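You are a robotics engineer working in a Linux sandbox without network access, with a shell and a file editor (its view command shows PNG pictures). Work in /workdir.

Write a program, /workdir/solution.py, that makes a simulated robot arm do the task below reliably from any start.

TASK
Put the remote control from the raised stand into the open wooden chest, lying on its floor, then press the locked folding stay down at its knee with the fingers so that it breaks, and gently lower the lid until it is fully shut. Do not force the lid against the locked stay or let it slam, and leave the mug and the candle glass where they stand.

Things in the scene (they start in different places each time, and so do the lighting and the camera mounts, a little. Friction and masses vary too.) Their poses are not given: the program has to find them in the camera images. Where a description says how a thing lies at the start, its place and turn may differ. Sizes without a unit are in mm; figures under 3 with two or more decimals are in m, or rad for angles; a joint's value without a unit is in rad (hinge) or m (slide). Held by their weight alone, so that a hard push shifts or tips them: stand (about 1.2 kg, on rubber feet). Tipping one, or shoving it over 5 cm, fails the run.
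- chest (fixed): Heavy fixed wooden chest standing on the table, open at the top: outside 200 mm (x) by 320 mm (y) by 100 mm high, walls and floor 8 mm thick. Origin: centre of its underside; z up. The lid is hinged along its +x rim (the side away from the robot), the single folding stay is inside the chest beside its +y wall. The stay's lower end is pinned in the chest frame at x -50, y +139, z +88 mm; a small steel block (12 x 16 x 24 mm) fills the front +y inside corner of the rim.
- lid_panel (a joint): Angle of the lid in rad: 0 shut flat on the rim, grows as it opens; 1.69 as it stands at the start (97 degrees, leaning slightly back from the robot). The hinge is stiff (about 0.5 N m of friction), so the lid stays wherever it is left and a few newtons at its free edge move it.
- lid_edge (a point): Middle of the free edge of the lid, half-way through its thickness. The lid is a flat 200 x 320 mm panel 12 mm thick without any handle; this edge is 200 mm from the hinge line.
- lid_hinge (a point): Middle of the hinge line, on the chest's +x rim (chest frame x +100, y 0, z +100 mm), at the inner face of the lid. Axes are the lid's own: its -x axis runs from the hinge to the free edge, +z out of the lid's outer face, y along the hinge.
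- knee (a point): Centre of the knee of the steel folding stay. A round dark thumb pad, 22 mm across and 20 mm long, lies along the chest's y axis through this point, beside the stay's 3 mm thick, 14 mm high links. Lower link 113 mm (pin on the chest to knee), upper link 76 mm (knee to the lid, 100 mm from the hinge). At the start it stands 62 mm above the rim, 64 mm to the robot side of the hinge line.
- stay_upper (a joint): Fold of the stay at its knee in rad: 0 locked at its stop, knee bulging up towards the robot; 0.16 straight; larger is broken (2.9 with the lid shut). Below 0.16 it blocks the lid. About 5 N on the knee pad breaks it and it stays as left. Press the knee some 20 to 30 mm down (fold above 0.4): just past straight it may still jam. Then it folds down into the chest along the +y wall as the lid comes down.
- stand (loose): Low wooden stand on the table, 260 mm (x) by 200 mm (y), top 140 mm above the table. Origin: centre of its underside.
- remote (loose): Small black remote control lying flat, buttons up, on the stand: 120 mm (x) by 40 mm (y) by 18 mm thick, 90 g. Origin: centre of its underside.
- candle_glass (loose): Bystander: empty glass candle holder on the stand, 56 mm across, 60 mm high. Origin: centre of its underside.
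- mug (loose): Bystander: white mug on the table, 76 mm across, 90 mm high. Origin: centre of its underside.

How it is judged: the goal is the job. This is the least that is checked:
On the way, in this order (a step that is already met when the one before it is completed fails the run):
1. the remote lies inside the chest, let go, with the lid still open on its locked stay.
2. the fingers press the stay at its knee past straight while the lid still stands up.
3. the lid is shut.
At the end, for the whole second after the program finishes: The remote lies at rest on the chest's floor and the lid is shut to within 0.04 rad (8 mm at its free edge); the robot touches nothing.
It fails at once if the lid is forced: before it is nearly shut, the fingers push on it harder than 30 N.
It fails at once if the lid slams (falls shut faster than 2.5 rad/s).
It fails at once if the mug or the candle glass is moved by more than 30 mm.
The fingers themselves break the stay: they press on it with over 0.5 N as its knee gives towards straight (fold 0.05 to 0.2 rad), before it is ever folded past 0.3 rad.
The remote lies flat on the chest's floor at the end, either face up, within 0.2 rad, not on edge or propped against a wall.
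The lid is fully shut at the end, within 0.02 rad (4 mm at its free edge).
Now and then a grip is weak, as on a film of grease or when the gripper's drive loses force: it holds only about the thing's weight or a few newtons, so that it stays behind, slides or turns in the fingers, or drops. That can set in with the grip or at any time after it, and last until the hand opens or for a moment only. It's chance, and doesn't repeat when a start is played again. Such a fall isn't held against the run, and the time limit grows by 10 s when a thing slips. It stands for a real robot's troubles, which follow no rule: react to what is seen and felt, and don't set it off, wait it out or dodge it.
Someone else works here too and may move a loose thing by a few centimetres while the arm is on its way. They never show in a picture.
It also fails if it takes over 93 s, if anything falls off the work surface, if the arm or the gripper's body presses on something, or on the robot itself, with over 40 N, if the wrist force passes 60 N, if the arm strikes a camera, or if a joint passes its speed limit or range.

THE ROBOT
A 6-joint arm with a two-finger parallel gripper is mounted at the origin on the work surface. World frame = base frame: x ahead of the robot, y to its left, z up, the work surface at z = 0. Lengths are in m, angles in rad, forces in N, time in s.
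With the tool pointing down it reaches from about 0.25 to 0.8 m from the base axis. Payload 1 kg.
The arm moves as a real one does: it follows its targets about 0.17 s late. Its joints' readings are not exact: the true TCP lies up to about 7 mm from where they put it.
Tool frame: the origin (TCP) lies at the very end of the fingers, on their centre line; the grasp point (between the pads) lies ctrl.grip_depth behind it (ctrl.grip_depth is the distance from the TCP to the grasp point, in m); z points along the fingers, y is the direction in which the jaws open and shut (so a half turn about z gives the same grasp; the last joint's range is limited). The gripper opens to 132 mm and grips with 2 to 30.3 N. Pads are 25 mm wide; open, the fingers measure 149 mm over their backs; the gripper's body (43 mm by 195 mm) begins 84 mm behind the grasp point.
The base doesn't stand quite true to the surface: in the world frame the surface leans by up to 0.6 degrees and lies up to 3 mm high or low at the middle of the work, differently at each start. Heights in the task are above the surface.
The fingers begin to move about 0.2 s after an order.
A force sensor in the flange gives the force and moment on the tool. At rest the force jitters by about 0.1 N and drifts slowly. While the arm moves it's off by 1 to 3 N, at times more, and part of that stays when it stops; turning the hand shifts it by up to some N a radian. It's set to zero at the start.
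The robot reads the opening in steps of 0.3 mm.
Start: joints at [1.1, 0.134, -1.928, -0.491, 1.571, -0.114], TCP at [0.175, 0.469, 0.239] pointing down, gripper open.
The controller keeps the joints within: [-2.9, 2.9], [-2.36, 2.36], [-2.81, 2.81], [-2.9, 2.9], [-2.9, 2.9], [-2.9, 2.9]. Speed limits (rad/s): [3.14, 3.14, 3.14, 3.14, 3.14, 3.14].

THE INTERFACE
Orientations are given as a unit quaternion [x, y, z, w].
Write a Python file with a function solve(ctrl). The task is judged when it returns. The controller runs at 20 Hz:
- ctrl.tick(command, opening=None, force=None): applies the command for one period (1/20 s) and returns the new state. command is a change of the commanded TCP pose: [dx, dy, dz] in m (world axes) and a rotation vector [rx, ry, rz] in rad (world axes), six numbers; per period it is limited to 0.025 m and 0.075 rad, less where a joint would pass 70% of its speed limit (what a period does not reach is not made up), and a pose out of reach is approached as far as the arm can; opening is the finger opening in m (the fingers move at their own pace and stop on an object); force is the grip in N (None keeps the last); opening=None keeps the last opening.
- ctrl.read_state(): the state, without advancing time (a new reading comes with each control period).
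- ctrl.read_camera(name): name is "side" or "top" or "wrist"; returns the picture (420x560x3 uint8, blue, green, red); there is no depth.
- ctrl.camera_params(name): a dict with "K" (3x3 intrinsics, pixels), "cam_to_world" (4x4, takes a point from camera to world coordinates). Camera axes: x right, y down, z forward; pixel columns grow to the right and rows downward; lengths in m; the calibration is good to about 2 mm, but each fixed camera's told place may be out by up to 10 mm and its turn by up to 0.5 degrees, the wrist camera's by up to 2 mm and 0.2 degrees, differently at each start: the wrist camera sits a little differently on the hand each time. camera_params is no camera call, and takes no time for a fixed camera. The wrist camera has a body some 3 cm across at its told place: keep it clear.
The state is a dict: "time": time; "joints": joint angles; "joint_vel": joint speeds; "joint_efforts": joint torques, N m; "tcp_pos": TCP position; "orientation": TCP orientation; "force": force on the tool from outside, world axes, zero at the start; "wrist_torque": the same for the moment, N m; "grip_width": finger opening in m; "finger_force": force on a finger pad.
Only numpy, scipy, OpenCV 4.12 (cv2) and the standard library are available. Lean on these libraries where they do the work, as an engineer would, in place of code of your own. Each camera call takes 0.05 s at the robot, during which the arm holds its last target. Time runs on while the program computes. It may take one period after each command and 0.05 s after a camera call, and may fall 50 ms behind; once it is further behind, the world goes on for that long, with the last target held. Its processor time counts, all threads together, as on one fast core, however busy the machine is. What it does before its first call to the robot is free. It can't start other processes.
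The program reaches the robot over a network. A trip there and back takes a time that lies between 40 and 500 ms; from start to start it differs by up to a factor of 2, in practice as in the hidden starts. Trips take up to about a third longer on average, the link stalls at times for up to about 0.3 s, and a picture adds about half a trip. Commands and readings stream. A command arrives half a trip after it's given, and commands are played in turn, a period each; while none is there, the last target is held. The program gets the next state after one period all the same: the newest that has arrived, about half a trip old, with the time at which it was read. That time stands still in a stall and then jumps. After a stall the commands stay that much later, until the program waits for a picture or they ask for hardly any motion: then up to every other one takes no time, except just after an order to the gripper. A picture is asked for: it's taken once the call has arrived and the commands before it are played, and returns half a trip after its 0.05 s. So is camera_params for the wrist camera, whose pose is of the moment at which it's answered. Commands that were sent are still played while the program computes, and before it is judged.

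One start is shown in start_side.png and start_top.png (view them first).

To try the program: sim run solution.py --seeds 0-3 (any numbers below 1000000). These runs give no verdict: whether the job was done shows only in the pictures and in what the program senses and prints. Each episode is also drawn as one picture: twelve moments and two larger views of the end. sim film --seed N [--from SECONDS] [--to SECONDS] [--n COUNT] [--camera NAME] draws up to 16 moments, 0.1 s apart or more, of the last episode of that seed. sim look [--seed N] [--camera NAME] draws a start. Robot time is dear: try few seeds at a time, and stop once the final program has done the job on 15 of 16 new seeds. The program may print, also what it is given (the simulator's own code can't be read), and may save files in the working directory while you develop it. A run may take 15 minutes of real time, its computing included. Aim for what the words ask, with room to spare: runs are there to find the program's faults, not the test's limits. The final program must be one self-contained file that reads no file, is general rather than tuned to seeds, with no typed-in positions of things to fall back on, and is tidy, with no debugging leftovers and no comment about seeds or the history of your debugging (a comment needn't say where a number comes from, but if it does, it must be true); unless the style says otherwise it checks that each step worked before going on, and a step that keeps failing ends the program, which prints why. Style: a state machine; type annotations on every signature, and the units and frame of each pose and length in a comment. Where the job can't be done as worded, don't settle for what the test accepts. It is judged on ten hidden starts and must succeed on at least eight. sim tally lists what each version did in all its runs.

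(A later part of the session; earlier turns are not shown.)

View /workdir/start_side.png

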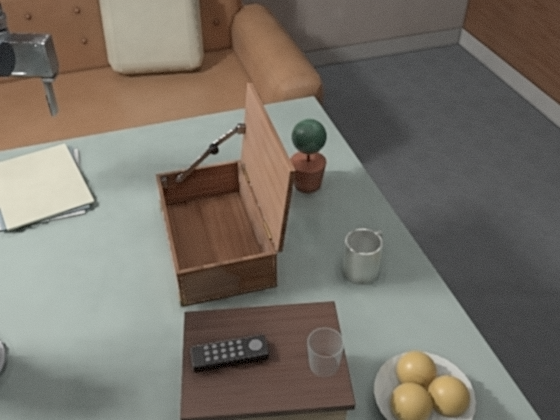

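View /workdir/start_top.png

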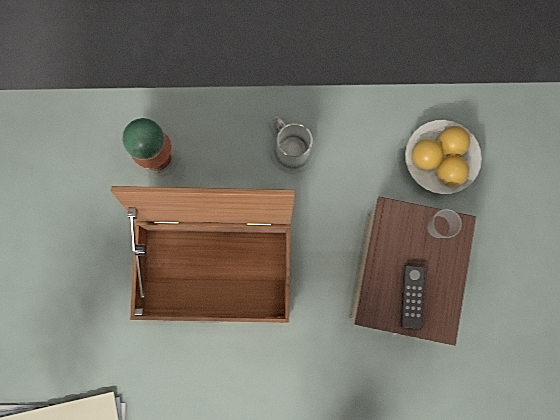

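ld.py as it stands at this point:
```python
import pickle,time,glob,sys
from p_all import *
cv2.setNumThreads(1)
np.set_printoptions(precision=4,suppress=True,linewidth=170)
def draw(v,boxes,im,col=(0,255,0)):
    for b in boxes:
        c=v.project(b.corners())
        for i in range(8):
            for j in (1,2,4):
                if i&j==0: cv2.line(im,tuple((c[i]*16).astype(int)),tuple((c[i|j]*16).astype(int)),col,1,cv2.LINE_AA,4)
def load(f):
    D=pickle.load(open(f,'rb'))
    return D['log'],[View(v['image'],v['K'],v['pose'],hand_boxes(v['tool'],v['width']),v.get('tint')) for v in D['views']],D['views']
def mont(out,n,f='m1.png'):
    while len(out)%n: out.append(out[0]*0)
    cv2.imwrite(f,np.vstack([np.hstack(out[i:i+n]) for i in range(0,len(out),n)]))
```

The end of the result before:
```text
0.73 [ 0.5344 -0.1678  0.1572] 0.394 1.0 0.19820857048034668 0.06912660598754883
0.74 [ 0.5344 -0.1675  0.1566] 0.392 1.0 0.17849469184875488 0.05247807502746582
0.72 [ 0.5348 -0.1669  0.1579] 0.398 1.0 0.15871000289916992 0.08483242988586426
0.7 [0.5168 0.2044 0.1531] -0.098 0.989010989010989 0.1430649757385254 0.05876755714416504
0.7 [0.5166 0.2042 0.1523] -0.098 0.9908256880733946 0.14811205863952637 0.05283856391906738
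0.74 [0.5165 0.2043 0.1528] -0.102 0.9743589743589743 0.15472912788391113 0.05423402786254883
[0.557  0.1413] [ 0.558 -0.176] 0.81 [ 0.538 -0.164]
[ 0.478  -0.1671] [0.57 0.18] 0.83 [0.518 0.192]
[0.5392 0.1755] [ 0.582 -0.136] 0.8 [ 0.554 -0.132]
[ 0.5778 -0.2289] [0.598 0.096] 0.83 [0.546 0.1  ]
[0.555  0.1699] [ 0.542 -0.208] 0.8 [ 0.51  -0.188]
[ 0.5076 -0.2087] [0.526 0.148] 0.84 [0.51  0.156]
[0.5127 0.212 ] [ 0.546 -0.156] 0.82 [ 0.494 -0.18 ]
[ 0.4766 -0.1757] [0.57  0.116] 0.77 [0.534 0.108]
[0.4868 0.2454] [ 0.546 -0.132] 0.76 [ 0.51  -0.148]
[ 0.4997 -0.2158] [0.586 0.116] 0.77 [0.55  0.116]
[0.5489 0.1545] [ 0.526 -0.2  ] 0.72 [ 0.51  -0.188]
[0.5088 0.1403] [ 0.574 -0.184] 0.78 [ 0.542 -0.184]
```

```bash
cd /workdir; sim run dev.py --seeds 2-5
```

```text
seed 2: ran (47.93 s, 0.3 s of it while the program computed)
  peaks (forces smoothed over 0.04 s; joint_speed as a share of its limit): {'wrist_N': 17.32, 'joint_speed': 0.56}
  printed:
      0.0 s  SURVEY
            chest [0.537  0.1754 0.    ] -0.207 1.69 0.97
            spot 0.84 [ 0.562 -0.14   0.149]
      0.4 s  MEASURE_CHEST
            chest [0.5289 0.1728 0.0045] -0.203 1.688 0.82
      3.3 s  FIND_REMOTE
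            spot 0.86 [ 0.554 -0.14   0.154]
            fit [ 0.5538 -0.1407  0.154 ] [-0.166  0.001  0.   ] 1.0
      5.5 s  GRASP
            fit [ 0.5536 -0.1402  0.1535] [-0.164  0.003 -0.   ] 0.99
     10.0 s  LIFT
            fit [ 0.5526 -0.1411  0.1722] [-0.168  0.033  0.   ] 0.86
     11.2 s  CARRY
            fit [0.5113 0.1613 0.146 ] [-0.205  0.018  0.001] 0.91
     14.8 s  SET_DOWN
            touch True -0.003 1.1
     19.7 s  FIND_REMOTE
            spot 0.0 [0.53  0.052 0.154]
            spot 0.88 [0.518 0.16  0.018]
            fit [0.5184 0.1596 0.0188] [-0.202 -0.001  0.   ] 1.0
     22.6 s  BREAK_STAY
            chest [0.5289 0.1727 0.0046] -0.204 1.583 0.8
     31.8 s  the lid stands at 1.583 rad
     31.8 s  LOWER_LID
     41.8 s  SEAT_LID
            touch True -0.0072 2.5
     44.8 s  the lid stops +0.0 mm from the rim as it was seen
     44.8 s  CHECK_LID
            chest [0.5291 0.173  0.0046] -0.203 0.004 1.0
     46.5 s  the lid stands at 0.004 rad
     46.5 s  done: the remote is in the chest and the lid is shut
    /workdir/d/r16752643.pkl
seed 3: ran (49.69 s, 0.38 s of it while the program computed)
  peaks (forces smoothed over 0.04 s; joint_speed as a share of its limit): {'wrist_N': 16.2, 'joint_speed': 0.66}
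  printed:
      0.0 s  SURVEY
            chest [ 0.5627 -0.2041 -0.    ] 0.045 1.69 0.82
            spot 0.82 [0.518 0.12  0.149]
      0.3 s  MEASURE_CHEST
            chest [ 0.5644 -0.1998  0.0017] 0.055 1.685 0.91
      4.1 s  FIND_REMOTE
            spot 0.87 [0.518 0.128 0.151]
            fit [0.5202 0.1287 0.1518] [-0.217  0.001 -0.   ] 1.0
      6.3 s  GRASP
            fit [0.5195 0.1282 0.1507] [-0.216  0.003 -0.   ] 0.95
     10.8 s  LIFT
            fit [0.5183 0.1275 0.1707] [-0.217  0.036 -0.001] 0.76
     12.0 s  CARRY
            fit [ 0.5509 -0.2153  0.1432] [ 0.052 -0.016 -0.001] 0.89
     15.4 s  SET_DOWN
            touch True -0.0062 1.9
     21.0 s  FIND_REMOTE
            spot 0.02 [ 0.598 -0.08   0.151]
            spot 0.8 [ 0.57  -0.216  0.015]
            fit [ 0.5702 -0.2154  0.0165] [ 0.051 -0.     0.   ] 1.0
     23.7 s  BREAK_STAY
            chest [ 0.5645 -0.1997  0.0018] 0.055 1.61 0.91
     32.8 s  the lid stands at 1.610 rad
     32.8 s  LOWER_LID
     43.3 s  SEAT_LID
            touch True -0.0087 2.9
     46.7 s  the lid stops -1.4 mm from the rim as it was seen
     46.7 s  CHECK_LID
            chest [ 0.5647 -0.1999  0.0018] 0.054 -0.001 1.0
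     48.3 s  the lid stands at -0.001 rad
     48.3 s  done: the remote is in the chest and the lid is shut
    /workdir/d/r16754814.pkl
seed 4: ran (48.29 s, 0.32 s of it while the program computed)
  peaks (forces smoothed over 0.04 s; joint_speed as a share of its limit): {'wrist_N': 18.13, 'joint_speed': 0.65}
  printed:
      0.0 s  SURVEY
            chest [0.5473 0.1901 0.    ] -0.217 1.69 0.96
            spot 0.82 [ 0.51  -0.176  0.149]
      0.4 s  MEASURE_CHEST
            chest [0.5559 0.1889 0.0077] -0.2 1.692 0.92
      3.4 s  FIND_REMOTE
            spot 0.82 [ 0.522 -0.18   0.157]
            fit [ 0.5209 -0.1781  0.159 ] [-0.111  0.001  0.   ] 1.0
      6.0 s  GRASP
            fit [ 0.5191 -0.1772  0.1562] [-0.113  0.002 -0.001] 0.87
     10.7 s  LIFT
            fit [ 0.5186 -0.1771  0.1757] [-0.128  0.055 -0.001] 0.83
     12.0 s  CARRY
            fit [0.54   0.1769 0.1499] [-0.199  0.069  0.001] 0.91
     15.4 s  SET_DOWN
            touch True -0.001 0.8
     19.9 s  FIND_REMOTE
            spot 0.0 [ 0.15  -0.56   0.157]
            spot 0.85 [0.558 0.172 0.021]
            fit [0.5574 0.1738 0.0214] [-0.2 -0.   0. ] 1.0
     22.8 s  BREAK_STAY
            chest [0.5559 0.1889 0.0076] -0.2 1.598 0.93
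     31.7 s  the lid stands at 1.598 rad
     31.7 s  LOWER_LID
     42.1 s  SEAT_LID
            touch True -0.0074 2.5
     45.1 s  the lid stops +0.4 mm from the rim as it was seen
     45.1 s  CHECK_LID
            chest [0.5558 0.1889 0.0077] -0.2 -0.008 1.0
     46.9 s  the lid stands at -0.008 rad
     46.9 s  done: the remote is in the chest and the lid is shut
    /workdir/d/r16752848.pkl
seed 5: ran (51.7 s, 0.34 s of it while the program computed)
  peaks (forces smoothed over 0.04 s; joint_speed as a share of its limit): {'wrist_N': 19.96, 'joint_speed': 0.62}
  printed:
      0.0 s  SURVEY
            chest [ 0.4923 -0.2089 -0.    ] -0.114 1.69 0.79
            spot 0.84 [0.498 0.16  0.149]
      0.5 s  MEASURE_CHEST
            chest [ 0.4991 -0.2179  0.0011] -0.099 1.692 0.93
      4.5 s  FIND_REMOTE
            spot 0.83 [0.498 0.164 0.15 ]
            fit [0.501  0.1619 0.1521] [-0.152  0.     0.   ] 1.0
      6.8 s  GRASP
            fit [0.4984 0.1619 0.1492] [-0.152 -0.003 -0.   ] 0.96
     11.5 s  LIFT
            fit [0.4975 0.1607 0.1701] [-0.155 -0.002  0.001] 0.93
     12.8 s  CARRY
            fit [ 0.4968 -0.2325  0.1571] [-0.106 -0.198  0.002] 1.0
     16.4 s  SET_DOWN
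            touch True -0.0061 3.0
     23.3 s  FIND_REMOTE
            spot 0.0 [ 0.422 -0.044  0.15 ]
            spot 0.82 [ 0.49  -0.232  0.014]
            fit [ 0.4896 -0.233   0.0153] [-0.107 -0.001 -0.   ] 1.0
     26.2 s  BREAK_STAY
            chest [ 0.4992 -0.2179  0.0011] -0.099 1.592 0.94
     35.7 s  the lid stands at 1.592 rad
     35.7 s  LOWER_LID
     45.8 s  SEAT_LID
            touch True -0.0073 2.3
     48.6 s  the lid stops +0.1 mm from the rim as it was seen
     48.6 s  CHECK_LID
            chest [ 0.4991 -0.2178  0.0012] -0.099 0.003 1.0
     50.3 s  the lid stands at 0.003 rad
     50.3 s  done: the remote is in the chest and the lid is shut
    /workdir/d/r16759458.pkl
seed 2 drawn, picture: /workdir/pics/film_7_2.png
seed 3 drawn, picture: /workdir/pics/film_7_3.png
seed 4 drawn, picture: /workdir/pics/film_7_4.png
seed 5 drawn, picture: /workdir/pics/film_7_5.png
4 run
```

View /workdir/pics/film_7_5.png

```bash
cd /workdir; cat > sv.py <<'E'
from ld import *
log,V,M=load(sys.argv[1])
out=[]
for v,m in zip(V,M):
    im=v.image.copy();cv2.putText(im,'%.1f'%m['t'],(5,25),0,.8,(0,255,255),2);out.append(im)
a=int(sys.argv[2]) if len(sys.argv)>2 else 0
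mont(out[a:a+12],3)
E
cat > lg.py <<'E'
from ld import *
log,V,M=load(sys.argv[1]);a,b,n=float(sys.argv[2]),float(sys.argv[3]),int(sys.argv[4])
for c,o,s in [l for l in log if a<l[2]['time']<b][::n]: print('%.2f'%s['time'],(s['tcp_pos']*1e3).round(1),s['force'].round(1),s['wrist_torque'].round(2),o,round(s['grip_width'],4),round(s['finger_force'],1))
E
python3 sv.py d/r16759458.pkl 1; python3 lg.py d/r16759458.pkl 8 23.5 4
```

View /workdir/m1.png

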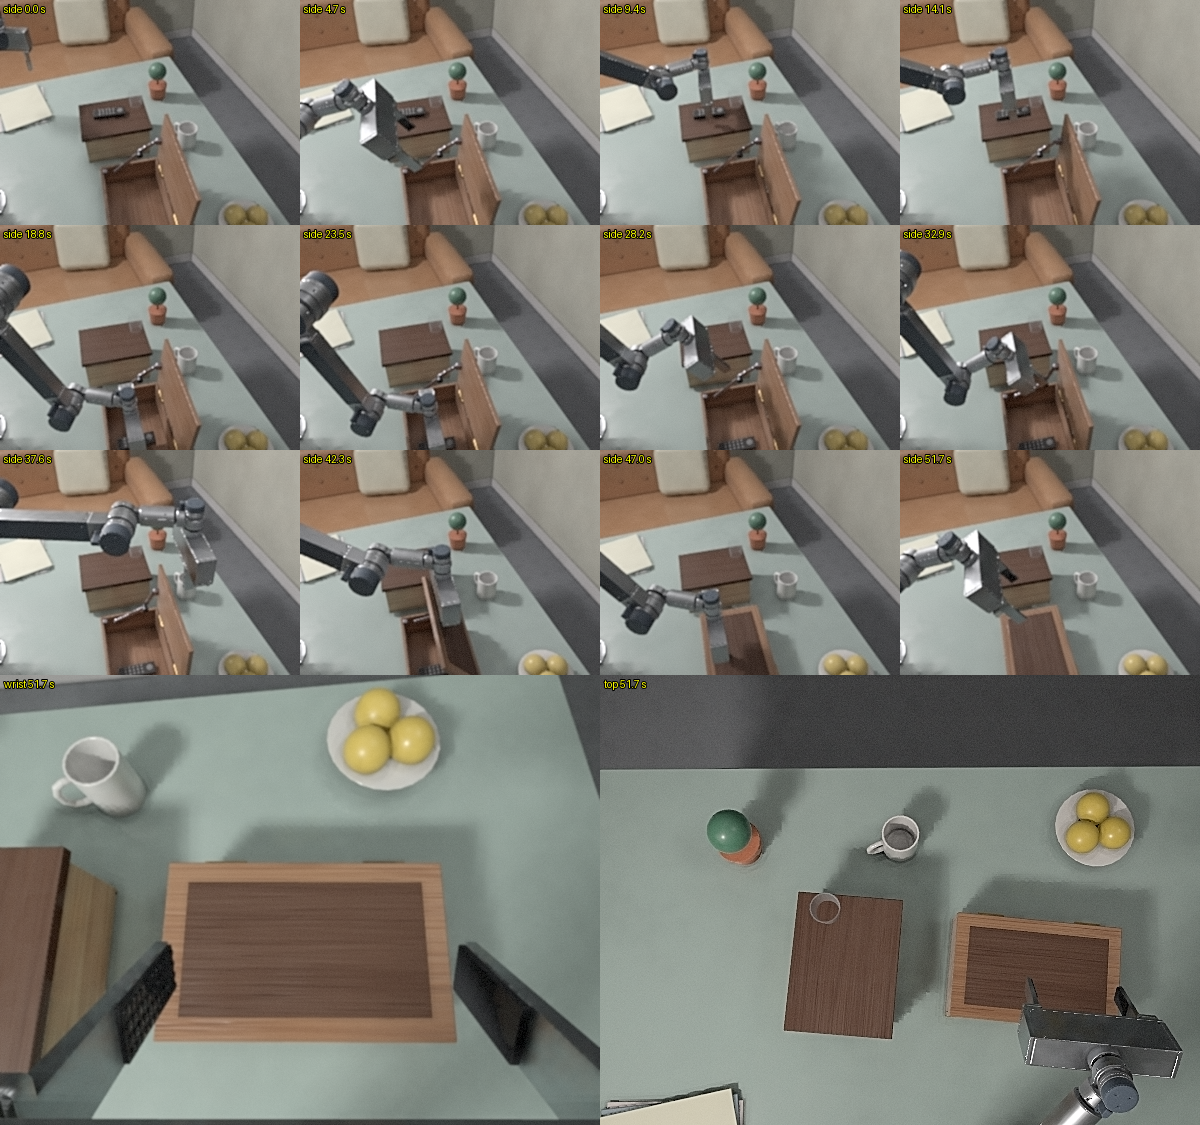

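```text
8.04 [502.1 163.1 199.4] [ 4.9 -0.4 -0.4] [-0.09 -0.24 -0.12] 0.08399999999999999 0.084 0.0
8.22 [501.3 162.7 187. ] [ 3.8 -1.9 -0.4] [-0.1  -0.23 -0.11] 0.08399999999999999 0.084 0.0
8.72 [501.2 162.1 185.5] [ 4.6 -1.7  0.4] [-0.08 -0.26 -0.13] 0.08399999999999999 0.084 0.0
8.92 [501.1 162.1 185.4] [ 4.2 -1.6  0.4] [-0.08 -0.25 -0.12] 0.08399999999999999 0.084 0.0
9.12 [501.1 162.1 183.3] [ 4.1 -0.8  1.2] [-0.05 -0.26 -0.13] 0.08399999999999999 0.084 0.0
9.28 [500.1 161.9 176.2] [ 3.8 -1.7  0.8] [-0.08 -0.24 -0.12] 0.08399999999999999 0.084 0.0
9.51 [498.5 161.6 166.4] [ 3.9 -2.1  0.2] [-0.1  -0.23 -0.12] 0.08399999999999999 0.084 0.0
9.70 [498.9 161.5 165.5] [ 4.2 -1.7  0.4] [-0.09 -0.26 -0.13] 0.08399999999999999 0.084 0.0
9.90 [498.9 161.4 163.1] [ 3.9 -1.1  0.5] [-0.1  -0.24 -0.12] 0.08399999999999999 0.084 0.0
10.11 [498.8 161.3 158. ] [ 4.8 -1.5  0.1] [-0.1  -0.28 -0.14] 0.08399999999999999 0.084 0.0
10.31 [498.7 161.6 153.2] [ 4.4 -1.6  0.2] [-0.12 -0.28 -0.13] 0.08399999999999999 0.084 0.0
10.52 [498.5 162.  148.7] [ 3.6 -0.9 -0.1] [-0.06 -0.25 -0.13] 0.08399999999999999 0.084 0.0
10.72 [498.5 162.1 147.5] [ 4.3 -1.6  0.2] [-0.1  -0.25 -0.12] 0.0 0.084 0.0
10.90 [498.6 162.1 147.5] [ 3.9 -1.6  0.1] [-0.09 -0.24 -0.12] 0.0 0.084 0.0
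11.11 [498.6 162.1 147.5] [ 4.  -1.5  0.3] [-0.08 -0.24 -0.13] 0.0 0.0724 0.0
11.31 [498.6 162.1 147.5] [ 4.1 -1.6  0.6] [-0.08 -0.23 -0.13] 0.0 0.0398 22.0
11.51 [498.6 162.1 147.5] [ 4.  -1.5  0.4] [-0.08 -0.24 -0.13] 0.0 0.0398 22.0
11.71 [498.6 162.1 147.5] [ 4.1 -1.5  0.4] [-0.08 -0.24 -0.13] 0.0 0.0398 22.0
11.90 [498.6 162.1 147.5] [ 3.4 -2.   2.7] [-0.09 -0.09 -0.12] 0.0 0.0398 22.0
12.12 [495.4 161.4 152.1] [ 5.4 -1.9 -0.9] [-0.16 -0.28 -0.13] 0.0 0.0398 22.0
12.29 [498.2 162.  164.7] [ 3.6 -1.7 -0.3] [-0.14 -0.22 -0.09] 0.0 0.0398 22.0
12.51 [498.1 162.  166.5] [ 3.5 -1.8 -1.2] [-0.13 -0.24 -0.11] 0.0 0.0398 22.0
12.98 [498.5 162.1 167.3] [ 3.6 -1.7 -0.7] [-0.11 -0.22 -0.1 ] 0.0 0.0398 22.0
13.20 [497.4 161.8 172.8] [ 4.2 -0.8 -3.6] [-0.12 -0.27 -0.13] 0.0 0.0398 22.0
13.40 [499.1 162.2 208.7] [ 3.3 -0.9  0.3] [-0.1  -0.23 -0.11] 0.0 0.0398 22.0
13.57 [499.5 162.3 224.7] [ 3.6 -1.5  0.1] [-0.13 -0.26 -0.12] 0.0 0.0398 22.0
13.78 [499.4 150.4 226.8] [ 4.4 -0.6  0.3] [ 0.01 -0.28 -0.14] 0.0 0.0398 22.0
14.00 [499.4  95.9 226.3] [ 4.3 -0.7  0.4] [-0.04 -0.21 -0.12] 0.0 0.0398 22.0
14.18 [499.8  42.4 226.4] [3.  0.2 0.7] [-0.09 -0.18 -0.13] 0.0 0.0398 22.0
14.39 [500.1 -14.  226.4] [ 4.4 -2.  -0.6] [-0.06 -0.13 -0.1 ] 0.0 0.0398 22.0
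14.58 [500.4 -69.6 229.1] [ 3.8 -1.8  0.1] [-0.06 -0.07 -0.09] 0.0 0.0398 22.0
14.78 [ 498.7 -127.1  227.4] [ 3.4 -2.2 -1.4] [-0.08 -0.03 -0.08] 0.0 0.0398 22.0
14.99 [ 498.6 -186.8  226.9] [ 3.5 -0.4  0. ] [-0.1   0.02 -0.07] 0.0 0.0398 22.0
15.20 [ 498.3 -224.5  226.6] [ 0.5 -1.8 -0.1] [-0.1   0.07 -0.07] 0.0 0.0398 22.0
15.40 [ 501.6 -231.1  222.4] [ 2.6 -1.9  0.6] [-0.08  0.   -0.07] 0.0 0.0398 22.0
15.59 [ 501.6 -231.2  188.9] [ 1.3 -1.3 -0.7] [-0.03  0.04 -0.07] 0.0 0.0398 22.0
15.78 [ 500.7 -230.7  161.8] [ 2.9 -1.5 -1.2] [-0.04  0.04 -0.08] 0.0 0.0398 22.0
15.99 [ 500.4 -231.3  157.5] [ 1.9 -1.3  0.2] [-0.03  0.05 -0.06] 0.0 0.0398 22.0
16.50 [ 499.3 -231.3  155.6] [ 2.7 -1.6 -0.1] [-0.08  0.   -0.09] 0.0 0.0398 22.0
16.70 [ 499.3 -231.3  155.5] [ 2.5 -1.6 -0.2] [-0.07  0.01 -0.08] 0.0 0.0398 22.0
16.90 [ 491.7 -231.3  148. ] [ 2.8 -1.6 -0.5] [-0.06 -0.02 -0.1 ] 0.0 0.0398 22.0
17.10 [ 487.5 -232.1  150.2] [ 4.  -1.8 -0.1] [-0.09 -0.15 -0.1 ] 0.0 0.0398 22.0
17.30 [ 485.8 -231.5  150.7] [ 4.1 -1.4 -0.2] [-0.08 -0.19 -0.12] 0.0 0.0398 22.0
17.49 [ 489.5 -232.2  149. ] [ 3.3 -1.5  0.9] [-0.11 -0.2  -0.09] 0.0 0.0398 22.0
17.71 [ 489.1 -231.3  123.1] [ 3.5 -1.7 -1.4] [-0.08 -0.16 -0.09] 0.0 0.0398 22.0
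17.88 [ 489.2 -231.3  102.3] [ 4.2 -2.5 -1. ] [-0.1  -0.2  -0.11] 0.0 0.0398 22.0
18.09 [ 489.3 -231.4   78.3] [ 4.8 -1.7 -0.1] [-0.12 -0.18 -0.09] 0.0 0.0398 22.0
18.30 [ 489.1 -231.2   54.3] [ 2.8 -1.1 -1. ] [-0.07 -0.18 -0.12] 0.0 0.0398 22.0
18.50 [ 488.1 -230.6   43.1] [ 4.  -1.9 -0.5] [-0.1  -0.18 -0.11] 0.0 0.0398 22.0
18.68 [ 488.7 -230.5   41.7] [ 3.2 -1.6 -0.2] [-0.09 -0.16 -0.1 ] 0.0 0.0398 22.0
18.91 [ 488.2 -230.2   35.2] [ 3.5 -1.1  0.3] [-0.06 -0.18 -0.11] 0.0 0.0398 22.0
19.09 [ 487.9 -230.1   29.4] [ 3.4 -1.6 -0.6] [-0.1  -0.16 -0.09] 0.0 0.0398 22.0
19.29 [ 487.5 -229.8   23.3] [ 3.6 -1.7 -0.6] [-0.08 -0.18 -0.1 ] 0.0 0.0398 22.0
19.50 [ 487.2 -229.7   20.5] [ 4.  -1.9 -0.4] [-0.1  -0.2  -0.12] 0.0 0.0398 22.0
19.70 [ 487.3 -229.7   20.5] [ 4.3 -1.9  0. ] [-0.1  -0.21 -0.12] 0.0 0.0398 22.0
19.91 [ 487.3 -229.7   20.2] [ 4.4 -1.9  0.1] [-0.1  -0.21 -0.12] 0.0 0.0398 22.0
20.07 [ 487.8 -230.    19.6] [ 3.8 -1.8 -0.1] [-0.1  -0.19 -0.1 ] 0.0 0.0398 22.0
20.30 [ 488.  -230.1   19.2] [ 3.7 -1.7  0. ] [-0.09 -0.18 -0.11] 0.0 0.0398 22.0
20.49 [ 488.  -230.2   18.7] [ 3.9 -1.8 -0. ] [-0.09 -0.18 -0.11] 0.0 0.0398 22.0
20.69 [ 488.1 -230.2   18.3] [ 3.9 -2.3 -0.4] [-0.11 -0.19 -0.11] 0.0 0.0398 22.0
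20.90 [ 488.1 -230.2   17.8] [ 3.7 -2.  -0. ] [-0.1  -0.18 -0.1 ] 0.0 0.0398 22.0
21.11 [ 488.1 -230.2   17.4] [ 3.8 -2.   0.2] [-0.1  -0.18 -0.1 ] 0.0 0.0398 22.0
21.30 [ 488.1 -230.2   16.9] [ 4.2 -2.   0.3] [-0.1 -0.2 -0.1] 0.0 0.0398 22.0
21.49 [ 488.1 -230.2   16.5] [ 3.9 -1.9  0.4] [-0.09 -0.2  -0.11] 0.0 0.0398 22.0
21.70 [ 488.1 -230.2   16. ] [ 4.1 -2.   0.1] [-0.09 -0.21 -0.13] 0.0 0.0398 22.0
21.90 [ 488.1 -230.2   15.6] [ 4.2 -1.7  0.1] [-0.09 -0.2  -0.12] 0.0 0.0398 22.0
22.09 [ 488.1 -230.2   15.2] [ 4.5 -1.6 -0.3] [-0.09 -0.21 -0.12] 0.0 0.0398 22.0
22.31 [ 488.1 -230.2   14.7] [ 4.3 -1.5 -0.1] [-0.07 -0.2  -0.12] 0.0 0.0398 22.0
22.49 [ 488.2 -230.3   14.5] [ 3.5 -1.2  2. ] [-0.05 -0.02 -0.13] 0.0 0.0398 22.0
22.71 [ 488.3 -230.4   14.2] [ 2.8 -0.7  4.3] [ 0.03  0.23 -0.16] 0.08399999999999999 0.0398 22.0
22.91 [ 488.4 -230.4   14. ] [ 3.1 -0.6  5.1] [ 0.06  0.21 -0.15] 0.08399999999999999 0.0398 22.0
23.10 [ 488.1 -230.2   13.3] [ 3.9 -1.6 -0.1] [-0.09 -0.2  -0.11] 0.08399999999999999 0.0605 0.0
23.30 [ 488.1 -230.2   13.2] [ 3.7 -1.6  0.3] [-0.09 -0.19 -0.11] 0.084 0.0836 0.0
23.49 [ 488.1 -230.2   13.2] [ 3.7 -1.8  0.1] [-0.09 -0.19 -0.1 ] 0.084 0.084 0.0
```

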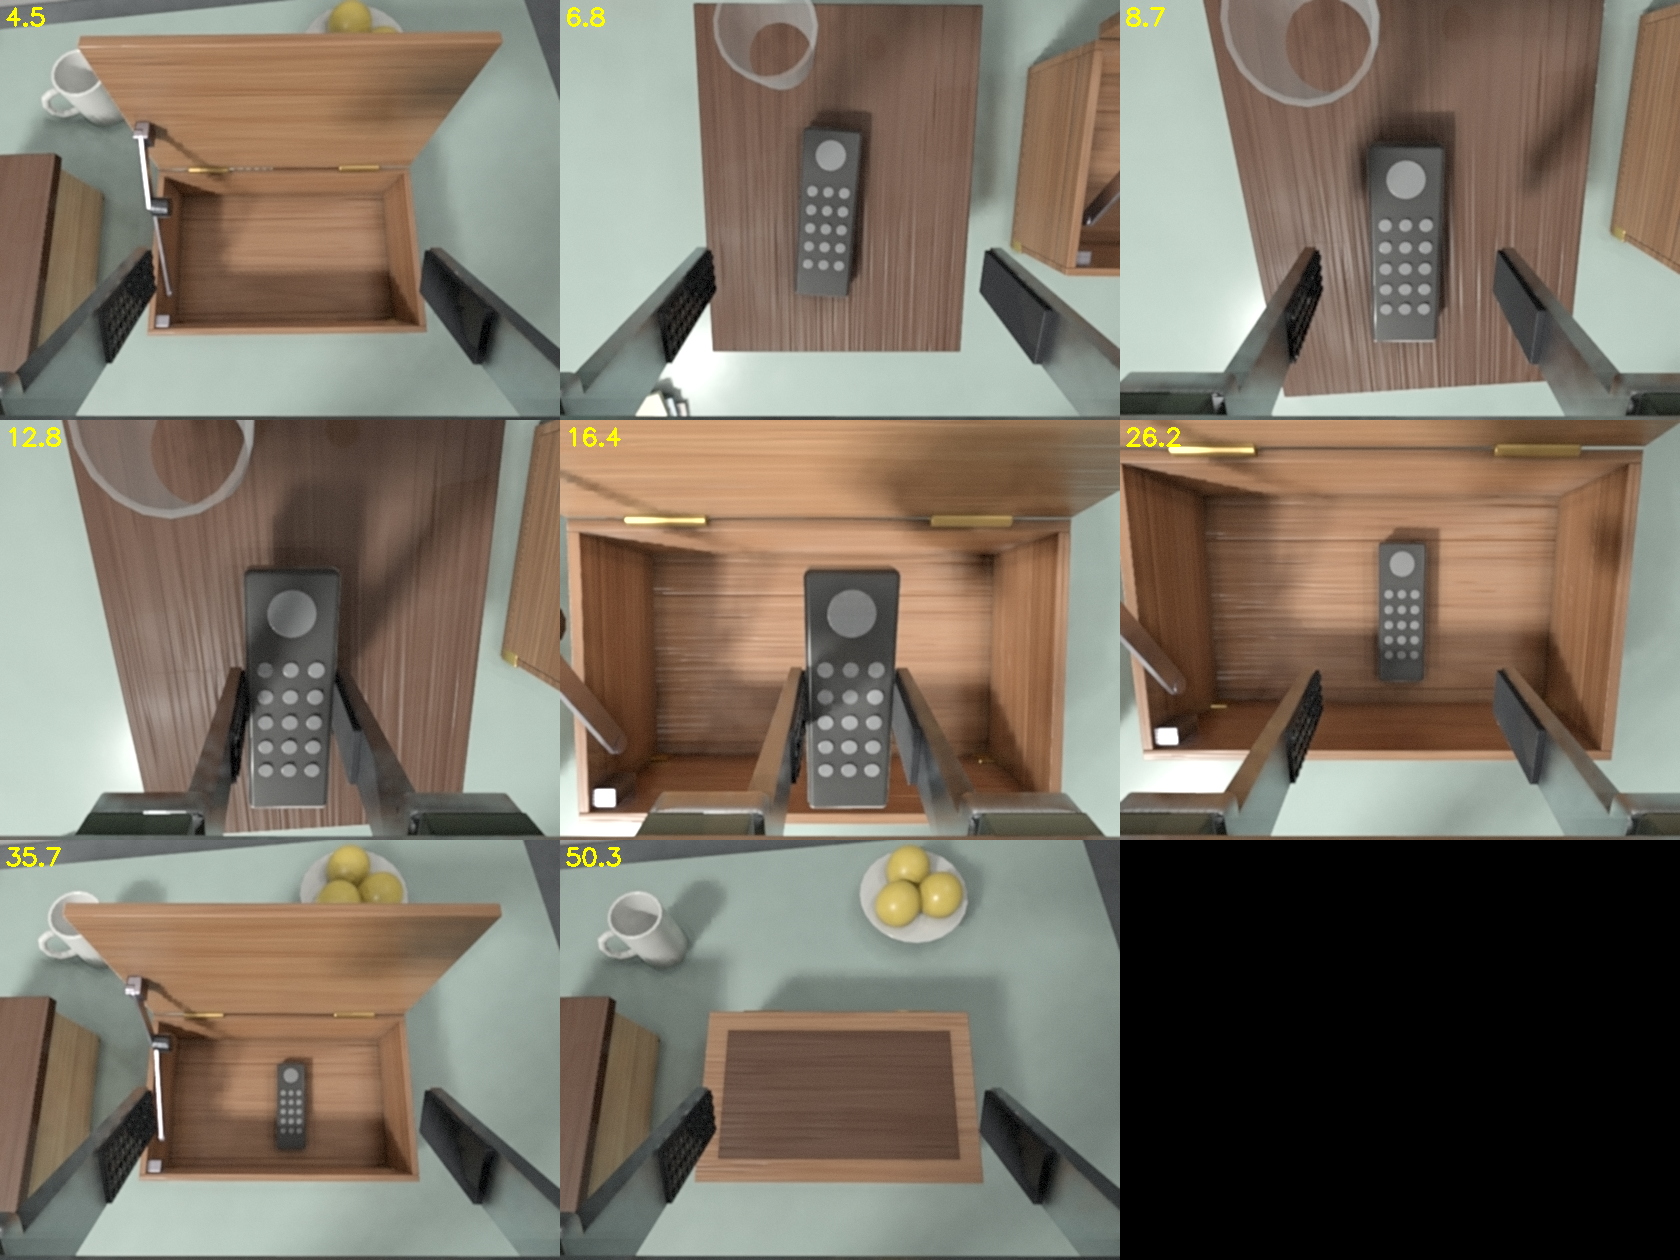

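```bash
cd /workdir; cat > t6.py <<'E'
from ld import *
for f in sorted(glob.glob('d/r1675*.pkl')):
    log,V,M=load(f)
    print(f,(np.linalg.inv(M[1]['tool'])@M[1]['pose'])[:3,3],[round(np.arccos(-m['tool'][2,2]),3) for m in M])
    t=np.array([s['time'] for _,_,s in log]); print(' min ff',min(s['finger_force'] for _,o,s in log if o==0 and .035<s['grip_width']<.0405 and s['time']<24))
    print(np.abs([s['joints'] for _,_,s in log]).max(0))
E
python3 t6.py
```

```text
d/r16752643.pkl [ 0.082  -0.0058 -0.1572] [np.float64(0.001), np.float64(0.551), np.float64(0.152), np.float64(0.002), np.float64(0.001), np.float64(0.034), np.float64(0.152), np.float64(0.55), np.float64(0.55)]
 min ff 0.0
[1.1002 0.7261 2.1305 1.4309 1.6085 0.663 ]
d/r16752848.pkl [ 0.0819 -0.0058 -0.1571] [np.float64(0.002), np.float64(0.552), np.float64(0.153), np.float64(0.003), np.float64(0.002), np.float64(0.059), np.float64(0.153), np.float64(0.552), np.float64(0.552)]
 min ff 21.991018652915955
[1.1002 0.7727 2.1087 1.3587 1.6341 0.6586]
d/r16754814.pkl [ 0.082  -0.0058 -0.1572] [np.float64(0.001), np.float64(0.552), np.float64(0.152), np.float64(0.002), np.float64(0.001), np.float64(0.037), np.float64(0.152), np.float64(0.551), np.float64(0.56)]
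 min ff 0.6525919782870915
[1.1002 0.8011 2.3767 1.7244 1.8983 0.6264]
d/r16759458.pkl [ 0.082  -0.0058 -0.1572] [np.float64(0.001), np.float64(0.552), np.float64(0.152), np.float64(0.002), np.float64(0.004), np.float64(0.252), np.float64(0.152), np.float64(0.551), np.float64(0.551)]
 min ff 21.985153555870056
[1.1002 0.7148 2.4435 1.8337 1.8577 0.5343]
```

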